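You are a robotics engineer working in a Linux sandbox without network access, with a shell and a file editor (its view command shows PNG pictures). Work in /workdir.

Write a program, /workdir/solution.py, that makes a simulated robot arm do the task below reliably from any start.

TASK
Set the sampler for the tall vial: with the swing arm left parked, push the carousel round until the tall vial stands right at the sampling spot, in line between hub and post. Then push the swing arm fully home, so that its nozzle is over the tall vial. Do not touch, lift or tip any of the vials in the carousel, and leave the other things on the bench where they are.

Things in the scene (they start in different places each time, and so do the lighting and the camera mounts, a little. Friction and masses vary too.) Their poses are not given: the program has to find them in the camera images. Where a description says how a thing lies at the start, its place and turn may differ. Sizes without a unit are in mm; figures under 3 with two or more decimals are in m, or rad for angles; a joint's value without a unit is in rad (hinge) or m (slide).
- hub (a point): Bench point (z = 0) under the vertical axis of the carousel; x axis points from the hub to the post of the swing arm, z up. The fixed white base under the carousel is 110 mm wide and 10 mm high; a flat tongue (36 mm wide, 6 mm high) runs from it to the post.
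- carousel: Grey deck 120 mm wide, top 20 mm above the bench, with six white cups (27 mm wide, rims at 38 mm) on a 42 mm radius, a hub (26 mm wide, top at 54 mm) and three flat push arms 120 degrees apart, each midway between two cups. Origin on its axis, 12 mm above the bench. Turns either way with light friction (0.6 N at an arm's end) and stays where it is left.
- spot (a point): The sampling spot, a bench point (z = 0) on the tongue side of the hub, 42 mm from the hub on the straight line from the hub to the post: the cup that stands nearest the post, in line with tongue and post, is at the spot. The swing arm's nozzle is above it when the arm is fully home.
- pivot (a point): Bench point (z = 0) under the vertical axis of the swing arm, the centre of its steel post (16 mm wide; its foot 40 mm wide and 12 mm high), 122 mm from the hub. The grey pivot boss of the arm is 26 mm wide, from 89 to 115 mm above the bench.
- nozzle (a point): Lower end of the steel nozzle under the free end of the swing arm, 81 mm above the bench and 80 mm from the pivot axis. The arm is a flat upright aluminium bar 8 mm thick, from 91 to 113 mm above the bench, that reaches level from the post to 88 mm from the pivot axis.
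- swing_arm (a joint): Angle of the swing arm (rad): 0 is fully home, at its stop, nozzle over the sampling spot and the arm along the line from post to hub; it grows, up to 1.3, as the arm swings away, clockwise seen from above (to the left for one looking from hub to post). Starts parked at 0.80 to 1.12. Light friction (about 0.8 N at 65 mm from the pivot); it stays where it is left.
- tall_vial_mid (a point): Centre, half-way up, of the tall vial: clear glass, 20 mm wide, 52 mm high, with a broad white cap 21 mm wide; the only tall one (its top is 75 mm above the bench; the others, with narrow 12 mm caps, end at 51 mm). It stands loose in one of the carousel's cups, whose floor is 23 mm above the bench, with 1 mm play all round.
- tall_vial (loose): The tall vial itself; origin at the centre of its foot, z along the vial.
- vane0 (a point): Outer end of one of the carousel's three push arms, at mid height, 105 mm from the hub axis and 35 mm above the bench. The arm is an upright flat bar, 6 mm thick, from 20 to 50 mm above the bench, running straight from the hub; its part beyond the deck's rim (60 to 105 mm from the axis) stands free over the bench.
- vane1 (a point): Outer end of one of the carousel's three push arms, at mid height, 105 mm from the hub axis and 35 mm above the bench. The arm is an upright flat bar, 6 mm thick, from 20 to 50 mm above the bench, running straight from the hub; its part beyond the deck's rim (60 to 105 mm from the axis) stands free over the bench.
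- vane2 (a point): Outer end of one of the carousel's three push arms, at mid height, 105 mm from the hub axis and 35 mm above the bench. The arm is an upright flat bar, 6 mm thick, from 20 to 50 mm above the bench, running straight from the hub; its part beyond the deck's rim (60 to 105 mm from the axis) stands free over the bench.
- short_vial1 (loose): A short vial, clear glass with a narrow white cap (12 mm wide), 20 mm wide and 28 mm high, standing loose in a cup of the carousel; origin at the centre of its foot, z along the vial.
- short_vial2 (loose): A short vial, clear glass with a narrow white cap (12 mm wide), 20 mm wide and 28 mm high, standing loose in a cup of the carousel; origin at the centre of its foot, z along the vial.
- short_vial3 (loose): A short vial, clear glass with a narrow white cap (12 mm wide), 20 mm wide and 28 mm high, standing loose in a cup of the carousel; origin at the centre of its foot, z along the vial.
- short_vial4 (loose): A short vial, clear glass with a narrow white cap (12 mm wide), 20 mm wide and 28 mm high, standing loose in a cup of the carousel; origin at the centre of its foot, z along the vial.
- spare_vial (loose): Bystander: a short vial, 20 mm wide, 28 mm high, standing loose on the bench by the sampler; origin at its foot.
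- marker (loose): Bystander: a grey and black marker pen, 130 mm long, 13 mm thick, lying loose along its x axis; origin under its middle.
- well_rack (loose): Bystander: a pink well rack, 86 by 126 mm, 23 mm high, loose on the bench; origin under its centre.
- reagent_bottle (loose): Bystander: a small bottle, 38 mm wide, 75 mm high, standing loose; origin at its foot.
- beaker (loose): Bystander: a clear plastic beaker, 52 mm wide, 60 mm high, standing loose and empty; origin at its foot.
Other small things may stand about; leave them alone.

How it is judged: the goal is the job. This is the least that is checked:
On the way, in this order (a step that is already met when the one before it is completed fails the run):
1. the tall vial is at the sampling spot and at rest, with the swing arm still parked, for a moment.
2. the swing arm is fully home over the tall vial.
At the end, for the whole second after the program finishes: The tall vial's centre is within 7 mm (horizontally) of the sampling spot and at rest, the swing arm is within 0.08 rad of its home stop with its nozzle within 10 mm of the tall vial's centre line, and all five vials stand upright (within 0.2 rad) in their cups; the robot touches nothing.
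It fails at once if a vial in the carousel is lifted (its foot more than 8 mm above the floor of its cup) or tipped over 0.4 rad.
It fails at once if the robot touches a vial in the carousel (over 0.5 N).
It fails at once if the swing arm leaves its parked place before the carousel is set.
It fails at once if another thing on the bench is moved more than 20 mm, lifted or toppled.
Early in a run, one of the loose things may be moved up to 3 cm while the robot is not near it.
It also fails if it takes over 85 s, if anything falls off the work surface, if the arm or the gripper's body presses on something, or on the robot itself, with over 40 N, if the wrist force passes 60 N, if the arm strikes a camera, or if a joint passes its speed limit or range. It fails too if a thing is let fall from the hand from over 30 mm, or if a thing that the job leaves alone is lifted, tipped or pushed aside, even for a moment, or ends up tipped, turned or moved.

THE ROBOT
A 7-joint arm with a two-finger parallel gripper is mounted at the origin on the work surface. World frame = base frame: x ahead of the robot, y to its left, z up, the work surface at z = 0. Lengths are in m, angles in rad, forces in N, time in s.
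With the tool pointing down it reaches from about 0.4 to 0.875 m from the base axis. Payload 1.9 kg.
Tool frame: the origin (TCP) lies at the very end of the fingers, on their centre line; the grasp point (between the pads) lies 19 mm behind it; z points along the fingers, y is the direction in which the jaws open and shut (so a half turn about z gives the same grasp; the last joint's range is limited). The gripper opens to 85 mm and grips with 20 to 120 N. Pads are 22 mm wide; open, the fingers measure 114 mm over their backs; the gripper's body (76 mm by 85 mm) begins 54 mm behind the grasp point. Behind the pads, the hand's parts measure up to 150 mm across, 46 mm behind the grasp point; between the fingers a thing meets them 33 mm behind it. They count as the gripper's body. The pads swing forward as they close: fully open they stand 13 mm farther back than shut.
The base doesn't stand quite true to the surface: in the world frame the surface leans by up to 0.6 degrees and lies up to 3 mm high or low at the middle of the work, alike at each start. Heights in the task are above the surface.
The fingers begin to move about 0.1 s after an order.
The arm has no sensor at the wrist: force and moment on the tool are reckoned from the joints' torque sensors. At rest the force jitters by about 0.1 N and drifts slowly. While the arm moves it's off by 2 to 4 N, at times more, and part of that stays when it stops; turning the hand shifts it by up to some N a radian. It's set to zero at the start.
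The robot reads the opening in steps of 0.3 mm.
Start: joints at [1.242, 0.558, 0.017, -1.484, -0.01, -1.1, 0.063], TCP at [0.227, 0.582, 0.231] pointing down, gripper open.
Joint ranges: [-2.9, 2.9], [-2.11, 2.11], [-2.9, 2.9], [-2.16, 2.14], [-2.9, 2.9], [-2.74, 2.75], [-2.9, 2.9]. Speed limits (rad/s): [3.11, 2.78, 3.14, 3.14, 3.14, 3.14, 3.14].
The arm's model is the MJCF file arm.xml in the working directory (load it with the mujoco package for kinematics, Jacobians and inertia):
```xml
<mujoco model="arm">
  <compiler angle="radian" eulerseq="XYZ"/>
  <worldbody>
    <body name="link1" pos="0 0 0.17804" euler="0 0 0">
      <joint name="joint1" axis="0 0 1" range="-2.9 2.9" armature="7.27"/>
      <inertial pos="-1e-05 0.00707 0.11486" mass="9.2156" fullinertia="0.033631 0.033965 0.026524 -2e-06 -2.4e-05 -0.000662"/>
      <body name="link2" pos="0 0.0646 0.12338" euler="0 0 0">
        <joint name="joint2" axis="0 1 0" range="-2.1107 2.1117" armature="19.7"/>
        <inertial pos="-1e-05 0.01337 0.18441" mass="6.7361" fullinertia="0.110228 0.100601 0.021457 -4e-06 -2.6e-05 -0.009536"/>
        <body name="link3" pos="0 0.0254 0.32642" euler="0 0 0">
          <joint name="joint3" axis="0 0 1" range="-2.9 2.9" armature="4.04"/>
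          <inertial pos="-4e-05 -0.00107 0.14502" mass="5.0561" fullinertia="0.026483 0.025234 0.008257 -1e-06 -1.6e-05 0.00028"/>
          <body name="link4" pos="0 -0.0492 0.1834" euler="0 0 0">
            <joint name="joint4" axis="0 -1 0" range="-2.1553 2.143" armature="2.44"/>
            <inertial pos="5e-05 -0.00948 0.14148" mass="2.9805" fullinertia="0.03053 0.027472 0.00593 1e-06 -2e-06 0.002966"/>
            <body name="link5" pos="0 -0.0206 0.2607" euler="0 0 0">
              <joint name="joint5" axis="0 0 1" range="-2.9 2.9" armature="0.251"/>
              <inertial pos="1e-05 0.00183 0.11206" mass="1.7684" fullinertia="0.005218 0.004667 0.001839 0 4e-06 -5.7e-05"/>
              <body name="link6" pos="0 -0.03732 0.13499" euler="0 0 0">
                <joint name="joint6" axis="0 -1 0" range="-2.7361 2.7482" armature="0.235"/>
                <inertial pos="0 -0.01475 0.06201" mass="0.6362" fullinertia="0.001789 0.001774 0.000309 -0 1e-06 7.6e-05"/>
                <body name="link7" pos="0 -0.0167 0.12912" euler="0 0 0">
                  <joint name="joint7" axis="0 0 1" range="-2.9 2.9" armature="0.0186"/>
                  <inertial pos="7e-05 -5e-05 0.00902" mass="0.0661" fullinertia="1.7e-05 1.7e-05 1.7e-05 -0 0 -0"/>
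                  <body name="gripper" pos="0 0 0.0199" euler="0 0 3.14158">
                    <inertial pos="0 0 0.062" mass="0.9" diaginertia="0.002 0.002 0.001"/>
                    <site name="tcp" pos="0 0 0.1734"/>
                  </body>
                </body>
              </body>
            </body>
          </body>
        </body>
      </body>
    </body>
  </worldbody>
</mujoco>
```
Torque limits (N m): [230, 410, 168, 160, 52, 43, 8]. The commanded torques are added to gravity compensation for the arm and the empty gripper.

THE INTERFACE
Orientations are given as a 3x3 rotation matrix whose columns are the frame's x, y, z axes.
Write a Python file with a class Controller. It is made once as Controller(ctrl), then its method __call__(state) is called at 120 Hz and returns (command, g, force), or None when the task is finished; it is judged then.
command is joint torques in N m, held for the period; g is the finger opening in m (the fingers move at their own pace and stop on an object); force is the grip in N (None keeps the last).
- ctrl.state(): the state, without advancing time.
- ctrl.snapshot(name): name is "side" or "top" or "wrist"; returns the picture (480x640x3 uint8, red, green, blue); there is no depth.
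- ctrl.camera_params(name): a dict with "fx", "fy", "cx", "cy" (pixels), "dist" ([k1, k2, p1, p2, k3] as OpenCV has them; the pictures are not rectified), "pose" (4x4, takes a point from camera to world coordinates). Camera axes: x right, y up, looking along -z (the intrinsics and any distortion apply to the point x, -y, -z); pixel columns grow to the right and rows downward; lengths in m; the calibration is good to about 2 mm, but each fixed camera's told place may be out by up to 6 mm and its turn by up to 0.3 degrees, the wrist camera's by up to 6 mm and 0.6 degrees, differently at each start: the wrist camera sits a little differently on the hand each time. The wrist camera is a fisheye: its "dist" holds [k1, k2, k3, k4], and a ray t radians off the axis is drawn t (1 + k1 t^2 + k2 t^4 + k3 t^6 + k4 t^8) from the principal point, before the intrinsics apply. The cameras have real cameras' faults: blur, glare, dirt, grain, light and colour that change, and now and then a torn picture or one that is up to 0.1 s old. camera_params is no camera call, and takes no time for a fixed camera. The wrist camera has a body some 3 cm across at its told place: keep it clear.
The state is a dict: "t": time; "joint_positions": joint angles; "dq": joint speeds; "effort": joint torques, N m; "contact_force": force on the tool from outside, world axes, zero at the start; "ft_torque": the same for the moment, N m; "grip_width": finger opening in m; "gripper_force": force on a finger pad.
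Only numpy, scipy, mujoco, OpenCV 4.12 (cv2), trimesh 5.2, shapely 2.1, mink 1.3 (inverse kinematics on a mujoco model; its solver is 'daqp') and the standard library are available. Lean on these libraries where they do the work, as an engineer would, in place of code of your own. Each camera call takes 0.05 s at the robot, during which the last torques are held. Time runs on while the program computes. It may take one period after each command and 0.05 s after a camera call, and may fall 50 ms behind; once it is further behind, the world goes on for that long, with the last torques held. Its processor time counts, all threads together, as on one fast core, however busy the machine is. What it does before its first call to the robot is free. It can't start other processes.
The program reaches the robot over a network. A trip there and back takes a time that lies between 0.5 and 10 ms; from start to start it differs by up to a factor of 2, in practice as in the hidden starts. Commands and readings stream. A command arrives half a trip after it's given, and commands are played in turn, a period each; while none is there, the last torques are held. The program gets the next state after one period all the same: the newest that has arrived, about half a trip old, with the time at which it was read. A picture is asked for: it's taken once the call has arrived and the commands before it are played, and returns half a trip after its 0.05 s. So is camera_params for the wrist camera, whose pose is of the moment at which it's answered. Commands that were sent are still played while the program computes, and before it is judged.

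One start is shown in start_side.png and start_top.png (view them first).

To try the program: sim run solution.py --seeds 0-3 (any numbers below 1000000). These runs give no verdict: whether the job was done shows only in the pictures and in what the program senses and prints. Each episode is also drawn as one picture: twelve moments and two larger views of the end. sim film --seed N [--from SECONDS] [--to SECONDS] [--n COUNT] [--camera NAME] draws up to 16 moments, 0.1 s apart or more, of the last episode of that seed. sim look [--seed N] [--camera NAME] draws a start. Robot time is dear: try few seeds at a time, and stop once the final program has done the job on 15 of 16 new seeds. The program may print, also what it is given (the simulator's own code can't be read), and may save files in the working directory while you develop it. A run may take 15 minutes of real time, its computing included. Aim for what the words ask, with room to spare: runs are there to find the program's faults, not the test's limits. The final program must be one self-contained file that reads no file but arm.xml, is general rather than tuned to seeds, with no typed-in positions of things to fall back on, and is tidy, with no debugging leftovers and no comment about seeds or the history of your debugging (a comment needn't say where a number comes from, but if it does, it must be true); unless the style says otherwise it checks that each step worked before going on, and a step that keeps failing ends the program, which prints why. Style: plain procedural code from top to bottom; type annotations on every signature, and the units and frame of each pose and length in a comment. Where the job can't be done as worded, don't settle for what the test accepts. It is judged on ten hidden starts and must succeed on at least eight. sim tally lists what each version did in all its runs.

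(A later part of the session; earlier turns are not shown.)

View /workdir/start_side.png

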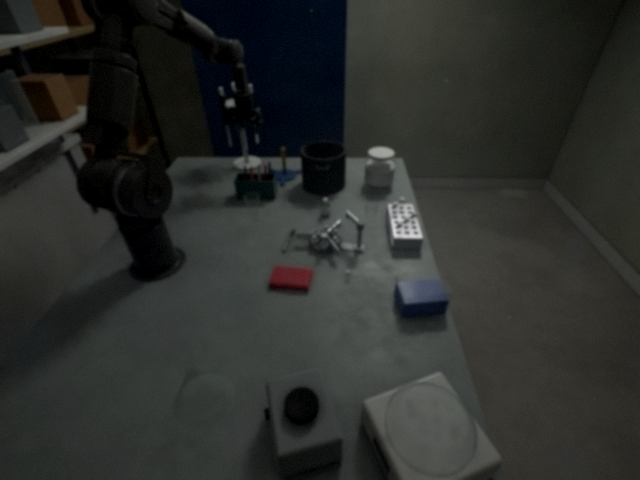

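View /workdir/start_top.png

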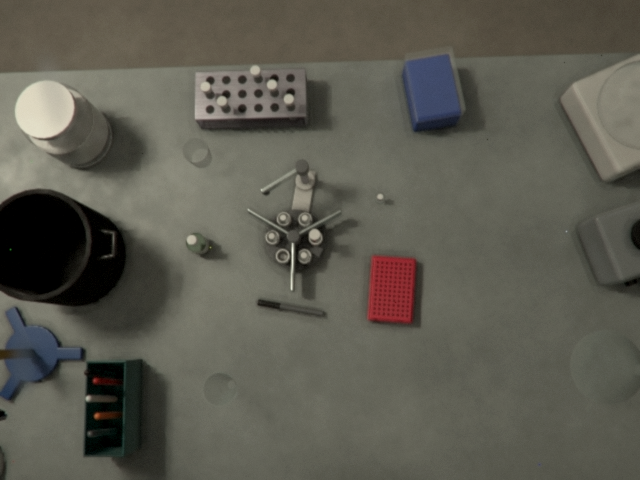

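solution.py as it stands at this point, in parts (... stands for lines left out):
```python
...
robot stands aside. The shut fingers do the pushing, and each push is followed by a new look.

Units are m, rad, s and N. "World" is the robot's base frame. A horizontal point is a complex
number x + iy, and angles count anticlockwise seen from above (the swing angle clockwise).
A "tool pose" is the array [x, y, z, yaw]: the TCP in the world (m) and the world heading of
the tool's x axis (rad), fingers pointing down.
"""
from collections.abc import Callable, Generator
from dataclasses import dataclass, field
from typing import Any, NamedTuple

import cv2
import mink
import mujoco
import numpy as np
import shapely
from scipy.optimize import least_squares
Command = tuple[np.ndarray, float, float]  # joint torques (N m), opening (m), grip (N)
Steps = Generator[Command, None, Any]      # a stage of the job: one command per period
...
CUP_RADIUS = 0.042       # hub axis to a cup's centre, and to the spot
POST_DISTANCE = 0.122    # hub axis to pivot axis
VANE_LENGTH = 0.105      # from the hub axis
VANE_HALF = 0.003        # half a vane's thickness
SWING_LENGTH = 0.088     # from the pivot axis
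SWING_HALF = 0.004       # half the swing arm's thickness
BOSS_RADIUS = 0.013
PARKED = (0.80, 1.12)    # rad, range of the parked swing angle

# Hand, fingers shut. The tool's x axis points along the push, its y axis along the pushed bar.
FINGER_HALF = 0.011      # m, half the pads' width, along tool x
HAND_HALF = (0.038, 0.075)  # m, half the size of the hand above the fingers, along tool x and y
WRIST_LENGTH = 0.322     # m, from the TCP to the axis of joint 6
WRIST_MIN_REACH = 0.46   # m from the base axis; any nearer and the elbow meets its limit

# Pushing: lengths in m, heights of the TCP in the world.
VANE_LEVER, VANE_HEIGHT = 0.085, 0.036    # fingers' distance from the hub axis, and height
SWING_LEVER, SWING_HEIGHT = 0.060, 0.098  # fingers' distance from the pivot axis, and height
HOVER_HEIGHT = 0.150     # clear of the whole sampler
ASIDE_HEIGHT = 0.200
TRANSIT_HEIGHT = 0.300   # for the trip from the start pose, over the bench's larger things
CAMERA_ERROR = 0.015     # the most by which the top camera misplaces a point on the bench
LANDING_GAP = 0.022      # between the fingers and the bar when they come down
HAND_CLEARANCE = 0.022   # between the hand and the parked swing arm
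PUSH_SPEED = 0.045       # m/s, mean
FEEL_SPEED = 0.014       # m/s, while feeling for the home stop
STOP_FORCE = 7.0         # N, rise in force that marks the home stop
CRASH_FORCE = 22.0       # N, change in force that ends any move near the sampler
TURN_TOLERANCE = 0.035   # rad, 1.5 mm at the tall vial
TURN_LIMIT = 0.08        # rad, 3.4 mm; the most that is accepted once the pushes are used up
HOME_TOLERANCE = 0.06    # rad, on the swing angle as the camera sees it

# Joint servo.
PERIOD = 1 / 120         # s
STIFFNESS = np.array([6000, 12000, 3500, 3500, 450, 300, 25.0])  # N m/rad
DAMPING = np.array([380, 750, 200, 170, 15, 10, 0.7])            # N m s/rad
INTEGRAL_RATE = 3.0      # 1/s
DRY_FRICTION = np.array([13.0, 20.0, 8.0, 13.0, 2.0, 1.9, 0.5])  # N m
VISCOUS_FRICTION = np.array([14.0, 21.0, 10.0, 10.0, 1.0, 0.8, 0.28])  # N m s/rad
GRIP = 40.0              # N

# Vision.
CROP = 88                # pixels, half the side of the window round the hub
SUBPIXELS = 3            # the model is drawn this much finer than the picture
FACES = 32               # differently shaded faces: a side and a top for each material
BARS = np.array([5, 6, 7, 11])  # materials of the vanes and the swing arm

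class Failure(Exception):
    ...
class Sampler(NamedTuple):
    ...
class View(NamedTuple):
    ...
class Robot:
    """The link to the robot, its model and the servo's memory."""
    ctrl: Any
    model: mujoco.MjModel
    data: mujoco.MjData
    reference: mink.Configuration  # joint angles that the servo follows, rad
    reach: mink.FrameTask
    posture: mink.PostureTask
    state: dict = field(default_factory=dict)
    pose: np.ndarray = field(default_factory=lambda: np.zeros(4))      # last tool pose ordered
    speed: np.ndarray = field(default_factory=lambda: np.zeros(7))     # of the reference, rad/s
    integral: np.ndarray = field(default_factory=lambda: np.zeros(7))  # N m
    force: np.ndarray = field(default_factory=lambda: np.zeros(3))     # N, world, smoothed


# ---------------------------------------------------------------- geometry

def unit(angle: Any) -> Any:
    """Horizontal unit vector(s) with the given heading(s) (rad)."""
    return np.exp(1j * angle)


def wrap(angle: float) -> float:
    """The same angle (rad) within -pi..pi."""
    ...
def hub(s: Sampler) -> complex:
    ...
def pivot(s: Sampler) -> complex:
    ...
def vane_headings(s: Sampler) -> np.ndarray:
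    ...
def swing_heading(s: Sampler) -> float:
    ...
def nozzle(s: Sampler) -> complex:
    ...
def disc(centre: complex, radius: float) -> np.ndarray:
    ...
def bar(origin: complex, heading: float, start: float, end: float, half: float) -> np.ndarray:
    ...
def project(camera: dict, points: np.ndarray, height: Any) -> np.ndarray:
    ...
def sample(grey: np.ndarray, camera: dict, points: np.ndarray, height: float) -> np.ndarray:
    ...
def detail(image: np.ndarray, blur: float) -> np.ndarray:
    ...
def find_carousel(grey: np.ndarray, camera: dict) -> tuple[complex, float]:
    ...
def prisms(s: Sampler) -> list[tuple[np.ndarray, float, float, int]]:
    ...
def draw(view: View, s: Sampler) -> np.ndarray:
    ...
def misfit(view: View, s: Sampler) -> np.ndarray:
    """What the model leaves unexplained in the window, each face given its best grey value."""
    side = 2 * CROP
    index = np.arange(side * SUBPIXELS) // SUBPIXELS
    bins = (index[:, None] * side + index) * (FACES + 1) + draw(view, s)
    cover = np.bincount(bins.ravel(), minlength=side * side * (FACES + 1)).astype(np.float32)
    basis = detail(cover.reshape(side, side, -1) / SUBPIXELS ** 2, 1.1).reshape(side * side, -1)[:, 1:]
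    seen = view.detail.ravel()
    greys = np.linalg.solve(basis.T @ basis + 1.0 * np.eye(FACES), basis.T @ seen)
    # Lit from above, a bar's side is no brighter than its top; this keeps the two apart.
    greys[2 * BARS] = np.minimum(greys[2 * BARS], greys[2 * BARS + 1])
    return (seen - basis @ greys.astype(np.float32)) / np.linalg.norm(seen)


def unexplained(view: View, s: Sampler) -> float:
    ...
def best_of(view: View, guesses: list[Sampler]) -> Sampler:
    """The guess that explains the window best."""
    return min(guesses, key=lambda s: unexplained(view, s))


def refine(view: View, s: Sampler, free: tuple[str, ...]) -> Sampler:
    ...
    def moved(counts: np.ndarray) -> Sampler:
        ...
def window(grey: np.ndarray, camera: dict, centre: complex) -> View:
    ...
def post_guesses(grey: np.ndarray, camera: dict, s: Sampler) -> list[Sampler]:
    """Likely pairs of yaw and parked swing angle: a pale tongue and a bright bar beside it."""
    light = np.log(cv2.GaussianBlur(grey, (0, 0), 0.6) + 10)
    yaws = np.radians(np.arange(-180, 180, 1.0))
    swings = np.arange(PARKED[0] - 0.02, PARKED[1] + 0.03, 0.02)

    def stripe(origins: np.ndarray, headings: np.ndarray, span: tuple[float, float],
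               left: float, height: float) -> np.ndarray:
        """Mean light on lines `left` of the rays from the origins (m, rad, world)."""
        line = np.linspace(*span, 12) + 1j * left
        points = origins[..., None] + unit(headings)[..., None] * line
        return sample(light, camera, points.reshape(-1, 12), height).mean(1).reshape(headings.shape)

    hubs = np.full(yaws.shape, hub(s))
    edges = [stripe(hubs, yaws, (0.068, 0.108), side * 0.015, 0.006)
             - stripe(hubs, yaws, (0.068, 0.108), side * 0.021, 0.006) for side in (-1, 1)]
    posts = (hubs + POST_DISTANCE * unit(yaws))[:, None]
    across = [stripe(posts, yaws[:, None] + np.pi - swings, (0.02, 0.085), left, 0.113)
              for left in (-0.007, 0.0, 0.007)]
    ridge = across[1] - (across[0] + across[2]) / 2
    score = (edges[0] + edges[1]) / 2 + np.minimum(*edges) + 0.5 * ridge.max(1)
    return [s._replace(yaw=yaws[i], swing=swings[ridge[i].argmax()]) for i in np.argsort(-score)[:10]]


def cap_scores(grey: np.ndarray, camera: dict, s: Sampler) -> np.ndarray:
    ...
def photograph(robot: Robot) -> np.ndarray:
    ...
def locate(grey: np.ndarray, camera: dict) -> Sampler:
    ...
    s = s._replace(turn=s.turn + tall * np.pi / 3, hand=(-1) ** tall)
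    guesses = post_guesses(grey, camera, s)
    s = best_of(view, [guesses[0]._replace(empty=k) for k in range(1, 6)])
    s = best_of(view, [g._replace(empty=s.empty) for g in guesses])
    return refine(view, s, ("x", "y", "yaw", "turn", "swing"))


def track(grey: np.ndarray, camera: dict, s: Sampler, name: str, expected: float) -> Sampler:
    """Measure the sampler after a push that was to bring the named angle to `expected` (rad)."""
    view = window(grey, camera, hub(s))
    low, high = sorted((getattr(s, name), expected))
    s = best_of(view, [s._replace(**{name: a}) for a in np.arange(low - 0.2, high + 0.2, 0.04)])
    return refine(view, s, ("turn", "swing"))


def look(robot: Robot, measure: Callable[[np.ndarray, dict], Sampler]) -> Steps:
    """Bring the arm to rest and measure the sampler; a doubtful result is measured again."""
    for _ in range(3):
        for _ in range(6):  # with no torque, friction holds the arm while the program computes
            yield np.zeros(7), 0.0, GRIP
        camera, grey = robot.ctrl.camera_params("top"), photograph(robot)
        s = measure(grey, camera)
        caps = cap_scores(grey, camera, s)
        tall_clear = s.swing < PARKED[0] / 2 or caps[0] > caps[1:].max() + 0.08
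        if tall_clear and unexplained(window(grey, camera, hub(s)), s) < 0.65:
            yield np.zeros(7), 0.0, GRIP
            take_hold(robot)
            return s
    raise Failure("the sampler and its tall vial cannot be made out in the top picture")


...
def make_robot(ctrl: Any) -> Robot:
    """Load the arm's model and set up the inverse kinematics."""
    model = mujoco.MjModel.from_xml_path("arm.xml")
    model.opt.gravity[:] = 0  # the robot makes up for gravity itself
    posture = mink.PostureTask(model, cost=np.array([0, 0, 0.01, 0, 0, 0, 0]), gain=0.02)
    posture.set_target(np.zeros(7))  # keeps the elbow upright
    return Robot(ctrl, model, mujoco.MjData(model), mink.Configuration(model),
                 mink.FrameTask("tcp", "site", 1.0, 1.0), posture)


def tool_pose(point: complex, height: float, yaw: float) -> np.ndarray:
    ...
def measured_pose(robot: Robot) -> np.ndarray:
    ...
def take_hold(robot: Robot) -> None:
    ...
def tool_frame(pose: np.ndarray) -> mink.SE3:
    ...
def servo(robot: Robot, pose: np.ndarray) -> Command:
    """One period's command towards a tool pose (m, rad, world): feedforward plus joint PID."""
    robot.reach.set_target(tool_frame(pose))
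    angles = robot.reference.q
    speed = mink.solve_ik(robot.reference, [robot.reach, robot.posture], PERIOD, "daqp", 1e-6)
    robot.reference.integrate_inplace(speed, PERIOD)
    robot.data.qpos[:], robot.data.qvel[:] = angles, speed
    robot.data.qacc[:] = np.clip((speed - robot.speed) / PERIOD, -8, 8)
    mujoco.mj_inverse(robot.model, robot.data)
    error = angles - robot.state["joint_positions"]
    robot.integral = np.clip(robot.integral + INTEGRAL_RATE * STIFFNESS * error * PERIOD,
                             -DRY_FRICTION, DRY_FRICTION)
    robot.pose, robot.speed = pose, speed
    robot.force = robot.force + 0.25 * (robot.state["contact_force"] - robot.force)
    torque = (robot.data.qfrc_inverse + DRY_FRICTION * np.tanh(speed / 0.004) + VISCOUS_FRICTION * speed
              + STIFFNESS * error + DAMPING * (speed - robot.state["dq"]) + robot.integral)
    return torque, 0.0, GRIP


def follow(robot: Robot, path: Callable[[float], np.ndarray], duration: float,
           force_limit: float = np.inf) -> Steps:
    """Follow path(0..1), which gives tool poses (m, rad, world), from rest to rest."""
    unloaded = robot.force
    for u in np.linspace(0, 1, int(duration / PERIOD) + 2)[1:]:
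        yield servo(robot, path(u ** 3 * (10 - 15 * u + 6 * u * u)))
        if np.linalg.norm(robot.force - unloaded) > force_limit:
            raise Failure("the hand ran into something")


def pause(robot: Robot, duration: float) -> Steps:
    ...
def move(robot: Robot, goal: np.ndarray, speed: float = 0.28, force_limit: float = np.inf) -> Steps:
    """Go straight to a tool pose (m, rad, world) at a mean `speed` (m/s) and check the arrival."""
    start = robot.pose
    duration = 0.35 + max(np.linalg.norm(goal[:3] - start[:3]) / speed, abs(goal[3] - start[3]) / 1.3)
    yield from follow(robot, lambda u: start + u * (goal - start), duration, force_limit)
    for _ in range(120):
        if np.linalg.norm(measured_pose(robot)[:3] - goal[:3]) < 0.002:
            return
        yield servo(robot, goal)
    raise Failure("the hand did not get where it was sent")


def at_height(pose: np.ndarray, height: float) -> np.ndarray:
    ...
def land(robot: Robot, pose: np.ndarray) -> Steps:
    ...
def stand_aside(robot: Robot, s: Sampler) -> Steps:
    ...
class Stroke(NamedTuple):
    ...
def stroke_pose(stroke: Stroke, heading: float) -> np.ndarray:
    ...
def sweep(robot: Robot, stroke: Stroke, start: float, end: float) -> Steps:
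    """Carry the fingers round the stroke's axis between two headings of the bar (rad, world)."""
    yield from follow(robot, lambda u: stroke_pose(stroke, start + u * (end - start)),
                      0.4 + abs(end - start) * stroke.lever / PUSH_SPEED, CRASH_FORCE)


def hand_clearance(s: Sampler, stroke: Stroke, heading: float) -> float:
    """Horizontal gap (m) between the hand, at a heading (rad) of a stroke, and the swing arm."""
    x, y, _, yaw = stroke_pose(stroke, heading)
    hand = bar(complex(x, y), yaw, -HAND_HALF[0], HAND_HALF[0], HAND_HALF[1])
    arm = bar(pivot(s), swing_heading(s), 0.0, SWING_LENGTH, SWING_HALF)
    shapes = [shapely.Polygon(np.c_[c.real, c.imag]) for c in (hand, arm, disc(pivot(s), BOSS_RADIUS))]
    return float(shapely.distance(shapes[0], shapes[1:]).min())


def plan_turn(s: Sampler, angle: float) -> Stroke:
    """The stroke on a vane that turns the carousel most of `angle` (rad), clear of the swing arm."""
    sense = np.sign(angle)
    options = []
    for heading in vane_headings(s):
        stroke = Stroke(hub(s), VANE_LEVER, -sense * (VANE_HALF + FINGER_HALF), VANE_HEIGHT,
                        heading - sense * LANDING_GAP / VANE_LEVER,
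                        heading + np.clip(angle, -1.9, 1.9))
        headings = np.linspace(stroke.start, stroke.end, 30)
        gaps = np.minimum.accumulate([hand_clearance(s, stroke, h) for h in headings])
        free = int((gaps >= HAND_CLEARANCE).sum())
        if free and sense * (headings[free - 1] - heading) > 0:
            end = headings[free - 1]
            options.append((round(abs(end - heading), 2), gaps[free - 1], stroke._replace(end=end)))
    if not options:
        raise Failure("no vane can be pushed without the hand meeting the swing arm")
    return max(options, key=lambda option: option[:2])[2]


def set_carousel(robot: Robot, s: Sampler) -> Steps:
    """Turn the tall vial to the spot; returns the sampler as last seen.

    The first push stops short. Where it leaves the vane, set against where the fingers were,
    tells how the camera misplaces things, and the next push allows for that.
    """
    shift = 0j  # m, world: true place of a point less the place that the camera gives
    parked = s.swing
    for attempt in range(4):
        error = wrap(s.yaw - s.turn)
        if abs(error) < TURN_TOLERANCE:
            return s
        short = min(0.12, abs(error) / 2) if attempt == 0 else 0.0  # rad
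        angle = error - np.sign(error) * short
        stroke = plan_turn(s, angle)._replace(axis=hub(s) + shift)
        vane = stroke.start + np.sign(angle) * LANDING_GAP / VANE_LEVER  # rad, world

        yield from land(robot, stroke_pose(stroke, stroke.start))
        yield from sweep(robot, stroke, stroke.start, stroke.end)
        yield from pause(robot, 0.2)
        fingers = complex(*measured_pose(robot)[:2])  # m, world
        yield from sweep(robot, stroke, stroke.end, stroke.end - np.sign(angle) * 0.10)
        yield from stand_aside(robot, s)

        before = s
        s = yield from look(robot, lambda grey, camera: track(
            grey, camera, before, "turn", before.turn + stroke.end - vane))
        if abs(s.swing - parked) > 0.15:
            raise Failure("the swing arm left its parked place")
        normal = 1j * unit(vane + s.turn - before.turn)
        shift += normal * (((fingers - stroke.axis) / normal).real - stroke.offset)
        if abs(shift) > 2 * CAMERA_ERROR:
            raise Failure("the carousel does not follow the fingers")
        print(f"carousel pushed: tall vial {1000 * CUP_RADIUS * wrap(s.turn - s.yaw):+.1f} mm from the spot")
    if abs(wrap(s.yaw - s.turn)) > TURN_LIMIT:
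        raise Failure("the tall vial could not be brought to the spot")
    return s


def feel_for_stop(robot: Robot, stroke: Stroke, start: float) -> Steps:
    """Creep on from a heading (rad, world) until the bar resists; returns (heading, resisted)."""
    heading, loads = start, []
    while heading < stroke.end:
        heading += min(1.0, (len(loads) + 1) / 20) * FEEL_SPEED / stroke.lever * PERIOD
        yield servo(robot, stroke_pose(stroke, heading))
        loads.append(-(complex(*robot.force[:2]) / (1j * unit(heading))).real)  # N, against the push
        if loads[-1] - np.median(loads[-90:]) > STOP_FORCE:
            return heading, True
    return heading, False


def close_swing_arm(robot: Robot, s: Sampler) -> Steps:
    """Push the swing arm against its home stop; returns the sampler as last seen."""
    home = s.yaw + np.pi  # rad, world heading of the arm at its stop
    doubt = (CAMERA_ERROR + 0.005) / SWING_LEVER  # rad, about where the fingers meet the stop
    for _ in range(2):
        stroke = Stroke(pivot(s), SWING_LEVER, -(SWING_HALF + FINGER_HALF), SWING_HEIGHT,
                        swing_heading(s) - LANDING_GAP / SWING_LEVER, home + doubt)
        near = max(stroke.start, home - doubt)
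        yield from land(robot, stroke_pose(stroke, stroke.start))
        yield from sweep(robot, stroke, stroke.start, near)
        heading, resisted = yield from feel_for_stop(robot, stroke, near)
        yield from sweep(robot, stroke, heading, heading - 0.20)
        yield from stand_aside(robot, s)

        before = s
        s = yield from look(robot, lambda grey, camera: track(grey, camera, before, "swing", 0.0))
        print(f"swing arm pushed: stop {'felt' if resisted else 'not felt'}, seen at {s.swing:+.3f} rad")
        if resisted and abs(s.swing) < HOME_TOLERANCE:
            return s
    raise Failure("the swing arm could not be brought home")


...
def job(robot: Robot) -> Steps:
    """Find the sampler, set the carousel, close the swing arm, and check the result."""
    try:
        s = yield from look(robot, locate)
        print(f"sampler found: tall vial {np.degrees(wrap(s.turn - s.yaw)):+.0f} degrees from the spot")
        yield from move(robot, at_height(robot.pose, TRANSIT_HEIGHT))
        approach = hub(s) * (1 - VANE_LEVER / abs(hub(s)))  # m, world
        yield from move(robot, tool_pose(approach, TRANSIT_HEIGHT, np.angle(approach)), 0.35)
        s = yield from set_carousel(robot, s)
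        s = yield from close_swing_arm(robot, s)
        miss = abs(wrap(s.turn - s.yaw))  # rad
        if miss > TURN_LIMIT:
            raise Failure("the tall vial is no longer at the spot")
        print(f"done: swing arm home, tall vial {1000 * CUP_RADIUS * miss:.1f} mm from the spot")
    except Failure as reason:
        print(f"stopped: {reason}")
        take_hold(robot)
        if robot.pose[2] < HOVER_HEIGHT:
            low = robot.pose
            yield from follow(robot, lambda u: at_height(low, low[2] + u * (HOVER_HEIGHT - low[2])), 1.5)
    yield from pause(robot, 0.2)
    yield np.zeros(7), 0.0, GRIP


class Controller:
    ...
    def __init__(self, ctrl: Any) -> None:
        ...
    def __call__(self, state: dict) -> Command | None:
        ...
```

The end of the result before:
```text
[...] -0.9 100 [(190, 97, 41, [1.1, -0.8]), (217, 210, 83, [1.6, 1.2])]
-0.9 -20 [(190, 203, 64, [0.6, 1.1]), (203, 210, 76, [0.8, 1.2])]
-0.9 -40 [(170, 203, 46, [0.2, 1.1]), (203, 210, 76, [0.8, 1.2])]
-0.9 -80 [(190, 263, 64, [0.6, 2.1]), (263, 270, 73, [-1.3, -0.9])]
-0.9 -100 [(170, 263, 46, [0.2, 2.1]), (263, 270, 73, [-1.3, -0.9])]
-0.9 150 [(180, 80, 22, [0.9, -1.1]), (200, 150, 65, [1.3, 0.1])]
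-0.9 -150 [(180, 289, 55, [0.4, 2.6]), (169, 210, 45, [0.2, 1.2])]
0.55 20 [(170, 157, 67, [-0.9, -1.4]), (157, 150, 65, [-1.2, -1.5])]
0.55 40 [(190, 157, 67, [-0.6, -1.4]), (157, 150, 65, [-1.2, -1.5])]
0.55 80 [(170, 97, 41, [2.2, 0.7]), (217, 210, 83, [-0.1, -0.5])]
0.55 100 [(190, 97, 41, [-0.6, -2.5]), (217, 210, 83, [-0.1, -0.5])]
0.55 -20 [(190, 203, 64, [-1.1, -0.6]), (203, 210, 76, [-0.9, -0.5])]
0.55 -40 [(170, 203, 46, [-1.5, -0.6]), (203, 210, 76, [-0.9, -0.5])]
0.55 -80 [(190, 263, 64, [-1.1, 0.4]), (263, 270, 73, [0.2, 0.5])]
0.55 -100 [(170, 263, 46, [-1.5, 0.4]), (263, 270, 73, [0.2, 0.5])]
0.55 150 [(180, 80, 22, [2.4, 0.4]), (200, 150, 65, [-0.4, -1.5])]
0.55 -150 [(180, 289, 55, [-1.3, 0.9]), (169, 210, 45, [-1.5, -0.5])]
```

```bash
cd /workdir; python - <<'E'
s=open('solution.py').read()
s=s.replace('''def plan_turn(s: Sampler, angle: float) -> Stroke:
    """The stroke on a vane that turns the carousel most of `angle` (rad), clear of the swing arm."""
''','''def plan_turn(s: Sampler, angle: float, preferred: float) -> Stroke:
    """The stroke on a vane that turns the carousel most of `angle` (rad), clear of the swing arm.

    Of vanes that do equally well, the one nearest the `preferred` heading (rad, world) is taken.
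    """
''')
s=s.replace("-1.9, 1.9","-1.8, 1.8")
s=s.replace("options.append((round(abs(end - heading), 2), gaps[free - 1], stroke._replace(end=end)))","options.append((round(abs(end - heading), 2), -abs(wrap(heading - preferred)),\n                            stroke._replace(end=end)))")
s=s.replace("    parked = s.swing\n","    parked = s.swing\n    vane = s.yaw + np.pi  # rad, world heading of the vane in use; first the one opposite the post\n")
s=s.replace("plan_turn(s, angle)._","plan_turn(s, angle, vane)._")
s=s.replace("LANDING_GAP / VANE_LEVER  # rad, world\n","LANDING_GAP / VANE_LEVER\n")
s=s.replace("        normal = 1j * unit(vane + s.turn - before.turn)\n","        vane += s.turn - before.turn\n        normal = 1j * unit(vane)\n")
open('solution.py','w').write(s)
E
cat solution.py devtail.py > dev.py; sim run dev.py --seeds 0-1
```

```text
seed 0: ran (32.93 s, 1.77 s of it while the program computed)
  peaks (forces smoothed over 0.04 s; joint_speed as a share of its limit): {'wrist_N': 12.79, 'joint_speed': 0.58}
  printed:
    sampler found: tall vial +95 degrees from the spot
    carousel pushed: tall vial +4.1 mm from the spot
    carousel pushed: tall vial +0.3 mm from the spot
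    swing arm pushed: stop felt, seen at +0.006 rad
    done: swing arm home, tall vial 0.3 mm from the spot
    data/r_0.521_-0.126.pkl
seed 1: ran (33.77 s, 1.6 s of it while the program computed)
  peaks (forces smoothed over 0.04 s; joint_speed as a share of its limit): {'wrist_N': 12.65, 'joint_speed': 0.63}
  printed:
    sampler found: tall vial -92 degrees from the spot
    carousel pushed: tall vial -8.3 mm from the spot
    carousel pushed: tall vial +0.8 mm from the spot
    swing arm pushed: stop felt, seen at -0.014 rad
    done: swing arm home, tall vial 0.8 mm from the spot
    data/r_0.591_0.021.pkl
seed 0 drawn, picture: /workdir/pics/film_5_0.png
seed 1 drawn, picture: /workdir/pics/film_5_1.png
2 run
```

View /workdir/pics/film_5_0.png

```bash
cd /workdir; cat > an.py <<'E'
import sys,glob,os,pickle
from solution import *
np.set_printoptions(precision=3,suppress=True,linewidth=170)
fs=sorted(glob.glob('data/r_*'),key=os.path.getmtime)[-int(sys.argv[1]):]
rows=[];plots=[]
def ov(g,cam,s):
    v=window(g,cam,hub(s));c=v.corner.astype(int)
    o=cv2.normalize(cv2.resize(g[c[1]:c[1]+176,c[0]:c[0]+176],None,fx=3,fy=3,interpolation=cv2.INTER_CUBIC),None,0,255,cv2.NORM_MINMAX).astype(np.uint8)
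    o=cv2.cvtColor(o,cv2.COLOR_GRAY2BGR);l=draw(v,s);t=np.where(l%2==0,l,0);e=(t!=np.roll(t,1,0))|(t!=np.roll(t,1,1));o[e]=o[e]*.7+[0,0,76];return o[20:-84,52:-52]
for f in fs:
    P,L,M=pickle.load(open(f,'rb'));print(f)
    for g,cam,s,w,t in P:
        s=Sampler(*s);v=window(g,cam,hub(s));r=refine(v,s,("x","y","yaw","turn","swing"));c=cap_scores(g,cam,s)
        print('  t%.1f'%t,np.array(s[:5]),'refit',np.array(r[:5])-s[:5],'un %.2f cap %.2f'%(unexplained(v,s),c[0]-c[1:].max()))
    low=L[:,3]<0.14;e=np.linalg.norm(L[:,1:4]-L[:,5:8],axis=1)
    print('  err low %.4f all %.4f'%(e[low].max(),e.max()),'F',np.abs(L[low,9:12]).max(0),'q',np.abs(L[:,12:19]).max(0))
    im=np.full((424,424,3),255,np.uint8)
    for t0,t1,st,o in M:
        print('  stop at %.1f mm past nominal'%((o[0]-(P[0][2][2]+np.pi))*60),o[1])
        m=(L[:,0]>t0)&(L[:,0]<t1+.6);n=1j*unit(o[0]);F=-((L[m,9]+1j*L[m,10])/n).real
        cv2.polylines(im,[np.c_[(L[m,0]-t0)*110,300-(F-F[0])*15].astype(np.int32)],False,(0,0,0));cv2.line(im,(0,195),(424,195),(0,0,255));cv2.line(im,(0,300),(424,300),(200,200,200))
    rows.append(np.hstack([ov(P[i][0],P[i][1],Sampler(*P[i][2])) for i in (0,-2,-1)]+[im]))
cv2.imwrite('m.png',np.vstack(rows))
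E
python an.py 2
```

View /workdir/m.png

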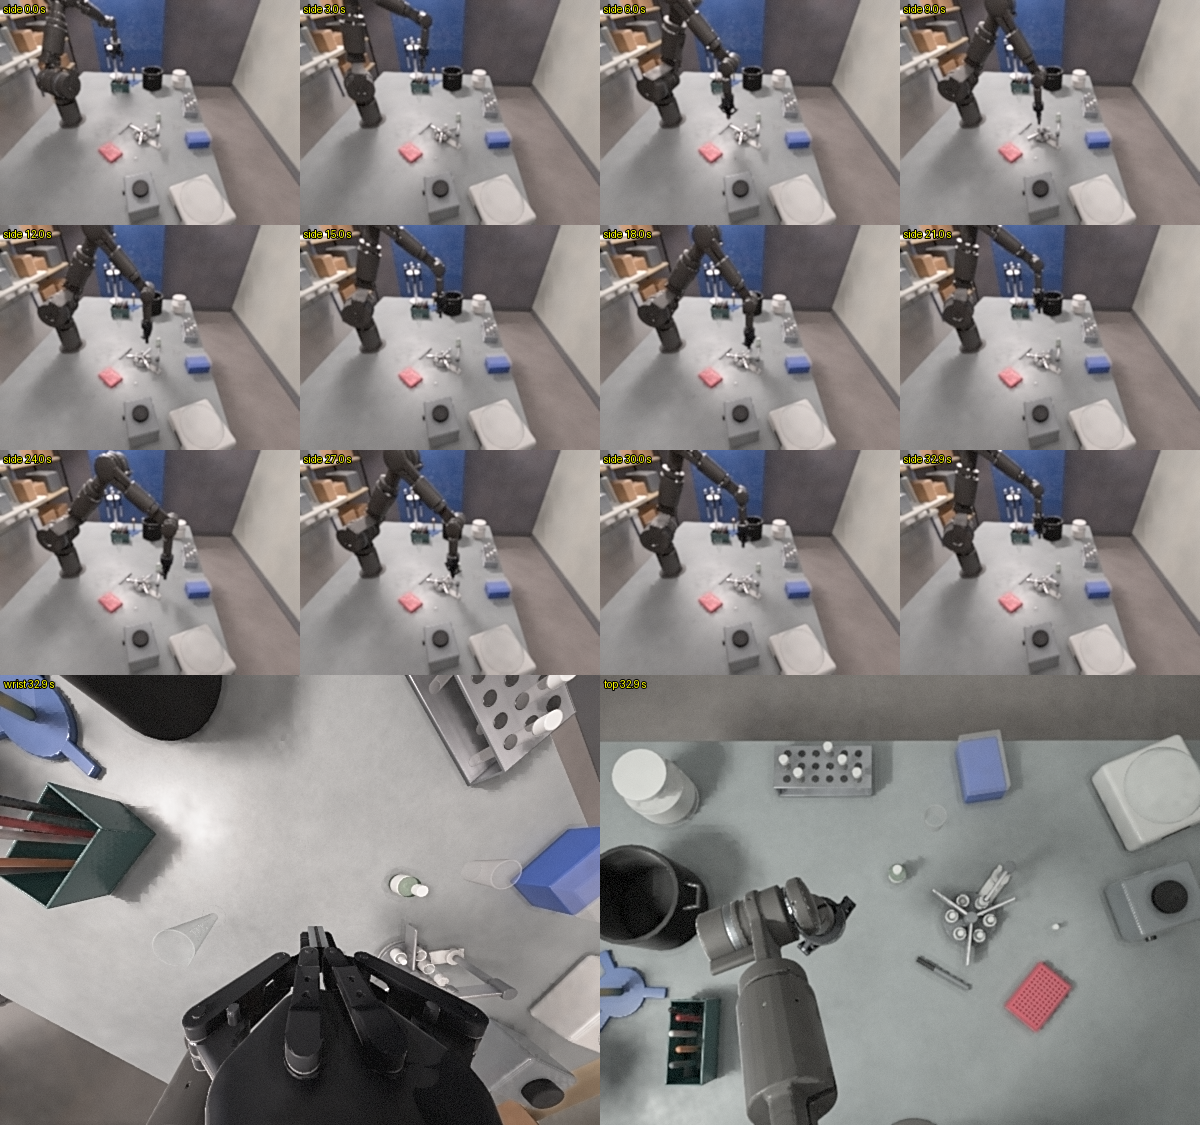

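```text
data/r_0.521_-0.126.pkl
  t0.1 [ 0.521 -0.126 -0.645  1.009  1.039] refit [ 0.    -0.     0.    -0.    -0.001] un 0.28 cap 0.40
  t13.8 [ 0.521 -0.126 -0.645 -0.548  1.036] refit [ 0.    -0.     0.001 -0.001 -0.001] un 0.29 cap 0.46
  t21.2 [ 0.521 -0.126 -0.645 -0.638  1.036] refit [-0.    -0.    -0.    -0.001  0.   ] un 0.30 cap 0.34
  t30.8 [ 0.521 -0.126 -0.645 -0.638  0.006] refit [ 0.    -0.    -0.002 -0.     0.004] un 0.31 cap -0.09
  err low 0.0020 all 0.0048 F [ 6.598 14.377  3.686] q [1.251 0.789 0.017 2.088 0.017 1.309 1.453]
  stop at 5.3 mm past nominal True
data/r_0.591_0.021.pkl
  t0.1 [ 0.591  0.021 -0.007  4.677  0.972] refit [-0.    -0.     0.     0.001  0.003] un 0.26 cap 0.35
  t13.7 [ 0.591  0.021 -0.007  6.078  0.975] refit [-0.     0.    -0.001 -0.     0.001] un 0.34 cap 0.41
  t21.4 [ 0.591  0.021 -0.007  6.295  0.97 ] refit [ 0.    -0.     0.002 -0.001  0.   ] un 0.33 cap 0.43
  t31.6 [ 0.591  0.021 -0.007  6.295 -0.014] refit [-0.     0.    -0.001  0.001 -0.   ] un 0.35 cap -0.02
  err low 0.0020 all 0.0047 F [ 8.027 16.371  3.137] q [1.251 0.858 0.017 1.976 0.01  1.251 2.043]
  stop at 10.3 mm past nominal True
```

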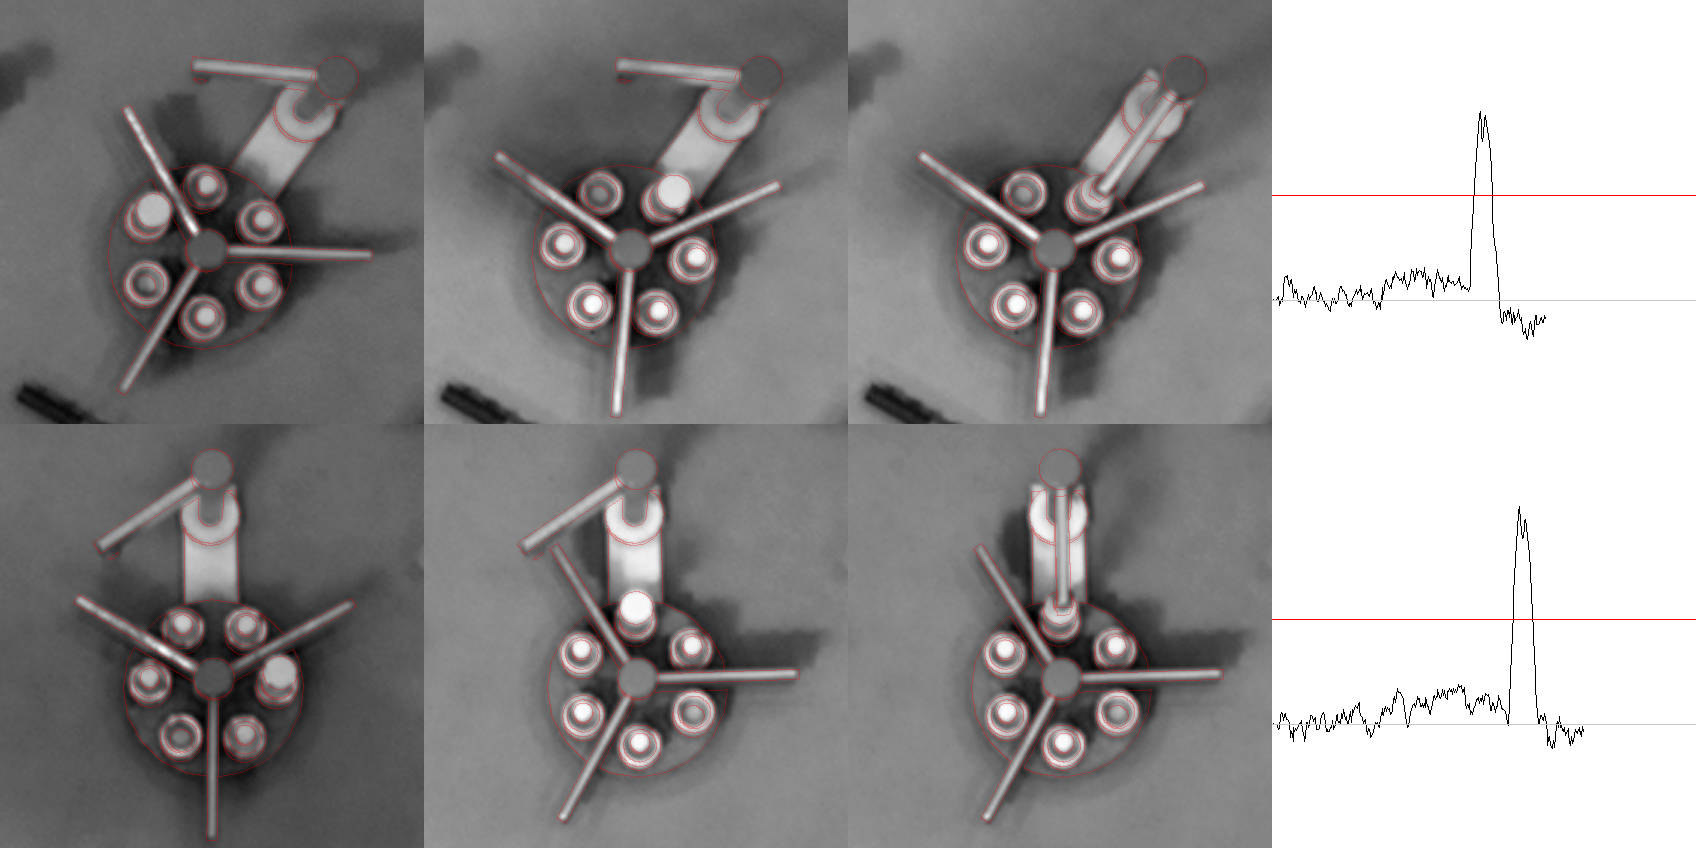

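```bash
cd /workdir; sim film --seed 0 --from 7.3 --to 12 --n 6 --camera wrist; sim film --seed 1 --from 8 --to 28 --n 6 --camera side
```

```text
picture: /workdir/pics/part_0_0.png
picture: /workdir/pics/part_1_1.png
```

View /workdir/pics/part_0_0.png

View /workdir/pics/part_1_1.png

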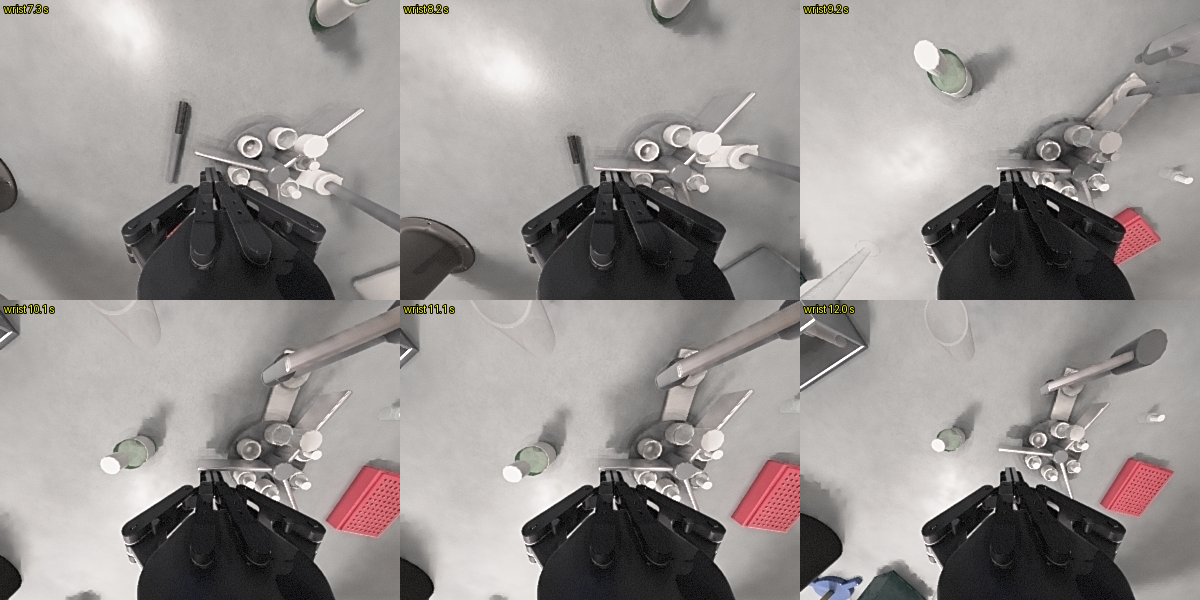

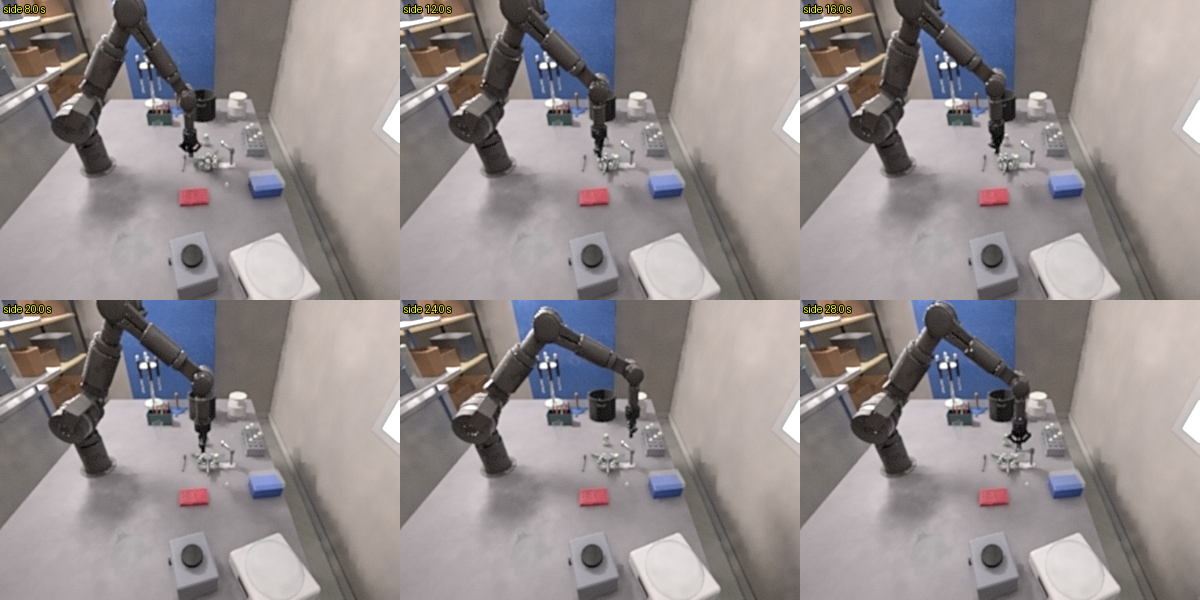

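```bash
cd /workdir; python - <<'E'
s=open('solution.py').read()
def rep(a,b,n=1):
    global s
    assert s.count(a)>=1,a
    s=s.replace(a,b)
rep("import Callable, Generator","import Generator")
rep("GRIP = 40.0              # N\n","OPENING, GRIP = 0.002, 20.0  # m, N: fingers all but shut, so the pads do not press on each other\n")
rep("np.zeros(7), 0.0, GRIP","np.zeros(7), OPENING, GRIP")
rep("torque, 0.0, GRIP","torque, OPENING, GRIP")
rep("STOP_FORCE = 7.0 ","STOP_FORCE = 6.0 ")
rep("from dataclasses import dataclass, field","from dataclasses import dataclass")
a=s.index("    state: dict = field");b=s.index("\n\n# ---------------------------------------------------------------- geometry")
s=s[:a]+'''    state: dict                    # newest readings
    pose: np.ndarray               # last tool pose ordered (m, rad, world)
    speed: np.ndarray              # of the reference, rad/s
    integral: np.ndarray           # N m
    force: np.ndarray              # on the tool, smoothed (N, world)
'''+s[b:]
rep('''mink.FrameTask("tcp", "site", 1.0, 1.0), posture)''','''mink.FrameTask("tcp", "site", 1.0, 1.0), posture, state={},
                 pose=np.zeros(4), speed=np.zeros(7), integral=np.zeros(7), force=np.zeros(3))''')
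rep("return min(guesses, key=lambda s: unexplained(view, s))","return guesses[int(np.argmin([unexplained(view, s) for s in guesses]))]")
a=s.index("def track(");b=s.index("    for _ in range(3):\n        for _ in range(6):")
s=s[:a]+'''def track(grey: np.ndarray, camera: dict, before: Sampler, expected: Sampler) -> Sampler:
    """Measure the sampler after a push, searching from the state before it to the expected one."""
    view = window(grey, camera, hub(before))
    name = "turn" if expected.turn != before.turn else "swing"
    low, high = sorted((getattr(before, name), getattr(expected, name)))  # rad
    guesses = [before._replace(**{name: a}) for a in np.arange(low - 0.2, high + 0.2, 0.04)]
    return refine(view, best_of(view, guesses), ("turn", "swing"))


def look(robot: Robot, before: Sampler | None = None, expected: Sampler | None = None) -> Steps:
    """Rest the arm and return the measured sampler; a doubtful result is measured again."""
'''+s[b:]
rep("s = measure(grey, camera)","s = locate(grey, camera) if before is None else track(grey, camera, before, expected)")
rep("        tall_clear = s.swing < PARKED[0] / 2 or caps[0] > caps[1:].max() + 0.08\n        if tall_clear and",
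    "        covered = s.swing < PARKED[0] / 2  # near home, the swing arm hides the broad cap\n        tall_found = covered or caps[0] > caps[1:].max() + 0.08\n        if tall_found and")
a=s.index("def follow(");b=s.index("    for _ in range(120):")
s=s[:a]+'''def ease(duration: float) -> np.ndarray:
    """Share of a rest-to-rest move of `duration` s that is done after each period."""
    u = np.linspace(0, 1, int(duration / PERIOD) + 2)[1:]
    return u ** 3 * (10 - 15 * u + 6 * u * u)


def follow(robot: Robot, poses: Iterable[np.ndarray], force_limit: float = np.inf) -> Steps:
    """Pass through tool poses (m, rad, world), one a period, watching the change in force (N)."""
    unloaded = robot.force
    for pose in poses:
        yield servo(robot, pose)
        if np.linalg.norm(robot.force - unloaded) > force_limit:
            raise Failure("the hand ran into something")


def pause(robot: Robot, duration: float) -> Steps:
    """Hold the last tool pose for `duration` s."""
    yield from follow(robot, [robot.pose] * round(duration / PERIOD))


def move(robot: Robot, goal: np.ndarray, speed: float = 0.28, force_limit: float = np.inf) -> Steps:
    """Go straight to a tool pose (m, rad, world) at a mean `speed` (m/s) and check the arrival."""
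    change = goal - robot.pose
    duration = 0.35 + max(np.linalg.norm(change[:3]) / speed, abs(change[3]) / 1.3)  # s
    yield from follow(robot, robot.pose + np.outer(ease(duration), change), force_limit)
'''+s[b:]
rep("import Generator","import Generator, Iterable")
rep('''    yield from follow(robot, lambda u: stroke_pose(stroke, start + u * (end - start)),
                      0.4 + abs(end - start) * stroke.lever / PUSH_SPEED, CRASH_FORCE)''','''    headings = start + (end - start) * ease(0.4 + abs(end - start) * stroke.lever / PUSH_SPEED)
    yield from follow(robot, (stroke_pose(stroke, h) for h in headings), CRASH_FORCE)''')
rep('''            options.append((round(abs(end - heading), 2), -abs(wrap(heading - preferred)),
                            stroke._replace(end=end)))''','''            strokes.append(stroke._replace(end=end))
            merits.append(abs(end - heading) - 0.001 * abs(wrap(heading - preferred)))''')
rep("    options = []\n","    strokes, merits = [], []\n")
rep("if not options:","if not strokes:")
rep("max(options, key=lambda option: option[:2])[2]","strokes[int(np.argmax(merits))]")
rep('''look(robot, lambda grey, camera: track(
            grey, camera, before, "turn", before.turn + stroke.end - vane))''','''look(robot, before, before._replace(turn=before.turn + stroke.end - vane))''')
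rep('''        before = s
        s = yield from look(robot, lambda grey, camera: track(grey, camera, before, "swing", 0.0))''','''        s = yield from look(robot, s, s._replace(swing=0.0))''')
rep("look(robot, locate)","look(robot)")
rep('''    doubt = (CAMERA_ERROR + 0.005) / SWING_LEVER  # rad, about where the fingers meet the stop
''','''    early = home - (CAMERA_ERROR + 0.003) / SWING_LEVER  # rad, world: the fingers meet the stop
    late = home + (CAMERA_ERROR + 0.012) / SWING_LEVER   # somewhere between these two headings
''')
rep("home + doubt","late");rep("home - doubt","early")
rep('''        if robot.pose[2] < HOVER_HEIGHT:
            low = robot.pose
            yield from follow(robot, lambda u: at_height(low, low[2] + u * (HOVER_HEIGHT - low[2])), 1.5)
''','''        rise = max(0.0, HOVER_HEIGHT - robot.pose[2])  # m
        yield from follow(robot, robot.pose + np.outer(ease(1.5), [0, 0, rise, 0]))
''')
rep('''        print(f"carousel pushed: tall vial {1000 * CUP_RADIUS * wrap(s.turn - s.yaw):+.1f} mm from the spot")''','''        print(f"carousel pushed: tall vial {1000 * miss(s):.1f} mm from the spot")''')
rep('''        miss = abs(wrap(s.turn - s.yaw))  # rad
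        if miss > TURN_LIMIT:''','''        if miss(s) > SPOT_LIMIT:''')
rep("{1000 * CUP_RADIUS * miss:.1f}","{1000 * miss(s):.1f}")
rep("abs(wrap(s.yaw - s.turn)) > TURN_LIMIT","miss(s) > SPOT_LIMIT")
rep('''        error = wrap(s.yaw - s.turn)
        if abs(error) < TURN_TOLERANCE:
            return s
''','''        if miss(s) < SPOT_TOLERANCE:
            return s
        error = wrap(s.yaw - s.turn)  # rad
''')
rep('''TURN_TOLERANCE = 0.035   # rad, 1.5 mm at the tall vial
TURN_LIMIT = 0.08        # rad, 3.4 mm; the most that is accepted once the pushes are used up''','''SPOT_TOLERANCE = 0.0015  # between the tall vial's cup and the spot: no further push is made
SPOT_LIMIT = 0.0035      # the most that is accepted once the pushes are used up''')
rep('''def disc(''','''def miss(s: Sampler) -> float:
    """Horizontal distance (m) from the centre of the tall vial's cup to the spot."""
    return float(CUP_RADIUS * abs(unit(s.turn) - unit(s.yaw)))


def disc(''')
rep('''print(f"sampler found: tall vial {np.degrees(wrap(s.turn - s.yaw)):+.0f} degrees from the spot")''','''print(f"sampler found: carousel must turn {np.degrees(wrap(s.yaw - s.turn)):+.0f} degrees")''')
rep("+ 1.0 * np.eye","+ np.eye")
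rep("# Hand, fingers shut. The tool's x axis points along the push, its y axis along the pushed bar.","# Hand, fingers shut. The tool's x axis lies along the push, its y axis along the pushed bar.")
rep("# m from the base axis; any nearer and the elbow meets its limit","# m from the base axis; keeps the elbow off its limit when the hand is low")
rep('''    cover = np.bincount(bins.ravel(), minlength=side * side * (FACES + 1)).astype(np.float32)
    basis = detail(cover.reshape(side, side, -1) / SUBPIXELS ** 2, 1.1).reshape(side * side, -1)[:, 1:]
''','''    counts = np.bincount(bins.ravel(), minlength=side * side * (FACES + 1)).astype(np.float32)
    cover = counts.reshape(side, side, -1) / SUBPIXELS ** 2  # share of each pixel, per face
    basis = detail(cover, 1.1).reshape(side * side, -1)[:, 1:]
''')
rep('''    shapes = [shapely.Polygon(np.c_[c.real, c.imag]) for c in (hand, arm, disc(pivot(s), BOSS_RADIUS))]''','''    boss = disc(pivot(s), BOSS_RADIUS)
    shapes = [shapely.Polygon(np.c_[c.real, c.imag]) for c in (hand, arm, boss)]''')
rep('''    torque = (robot.data.qfrc_inverse + DRY_FRICTION * np.tanh(speed / 0.004) + VISCOUS_FRICTION * speed
              + STIFFNESS * error + DAMPING * (speed - robot.state["dq"]) + robot.integral)
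    return torque, OPENING''','''    friction = DRY_FRICTION * np.tanh(speed / 0.004) + VISCOUS_FRICTION * speed
    feedback = STIFFNESS * error + DAMPING * (speed - robot.state["dq"]) + robot.integral
    return robot.data.qfrc_inverse + friction + feedback, OPENING''')
rep('''    return [s._replace(yaw=yaws[i], swing=swings[ridge[i].argmax()]) for i in np.argsort(-score)[:10]]''','''    best = np.argsort(-score)[:10]
    return [s._replace(yaw=yaws[i], swing=swings[ridge[i].argmax()]) for i in best]''')
rep('''        loads.append(-(complex(*robot.force[:2]) / (1j * unit(heading))).real)  # N, against the push''','''        loads.append(-(complex(*robot.force[:2]) / (1j * unit(heading))).real)  # N, resisting''')
open('solution.py','w').write(s)
d=open('devtail.py').read()
a=d.index('def look');b=d.index('def feel_for')
d=d[:a]+'''_locate,_track=locate,track
def locate(g,cam):
    s=_locate(g,cam);PICS.append((g,cam,tuple(s),None,0));return s
def track(g,cam,a,b):
    s=_track(g,cam,a,b);PICS.append((g,cam,tuple(s),None,LOG[-1][0]));return s
'''+d[b:]
open('devtail.py','w').write(d)
E
awk 'length>102{print FILENAME": "FNR": "length}' solution.py; grep -n lambda solution.py
cat solution.py devtail.py > dev.py; sim run dev.py --seeds 11,20,23,25 2>&1 | grep -v drawn
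```

```text
solution.py: 620: 105
seed 11: ran (28.79 s, 1.53 s of it while the program computed)
  peaks (forces smoothed over 0.04 s; joint_speed as a share of its limit): {'wrist_N': 9.84, 'joint_speed': 0.48}
  printed:
    sampler found: carousel must turn -23 degrees
    carousel pushed: tall vial 8.4 mm from the spot
    carousel pushed: tall vial 0.8 mm from the spot
    swing arm pushed: stop felt, seen at +0.003 rad
    done: swing arm home, tall vial 0.6 mm from the spot
    data/r_0.485_-0.098.pkl
seed 20: ran (28.78 s, 1.32 s of it while the program computed)
  peaks (forces smoothed over 0.04 s; joint_speed as a share of its limit): {'wrist_N': 10.7, 'joint_speed': 0.46}
  printed:
    sampler found: carousel must turn +20 degrees
    carousel pushed: tall vial 2.3 mm from the spot
    carousel pushed: tall vial 0.0 mm from the spot
    swing arm pushed: stop felt, seen at +0.028 rad
    done: swing arm home, tall vial 0.0 mm from the spot
    data/r_0.546_-0.114.pkl
seed 23: ran (29.32 s, 1.53 s of it while the program computed)
  peaks (forces smoothed over 0.04 s; joint_speed as a share of its limit): {'wrist_N': 10.41, 'joint_speed': 0.53}
  printed:
    sampler found: carousel must turn -25 degrees
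    carousel pushed: tall vial 6.4 mm from the spot
    carousel pushed: tall vial 0.0 mm from the spot
    swing arm pushed: stop felt, seen at +0.007 rad
    done: swing arm home, tall vial 0.0 mm from the spot
    data/r_0.523_-0.036.pkl
seed 25: ran (30.38 s, 1.68 s of it while the program computed)
  peaks (forces smoothed over 0.04 s; joint_speed as a share of its limit): {'wrist_N': 12.03, 'joint_speed': 0.73}
  printed:
    sampler found: carousel must turn +24 degrees
    carousel pushed: tall vial 6.5 mm from the spot
    carousel pushed: tall vial 0.8 mm from the spot
    swing arm pushed: stop felt, seen at -0.002 rad
    done: swing arm home, tall vial 0.8 mm from the spot
    data/r_0.500_-0.143.pkl
4 run
```

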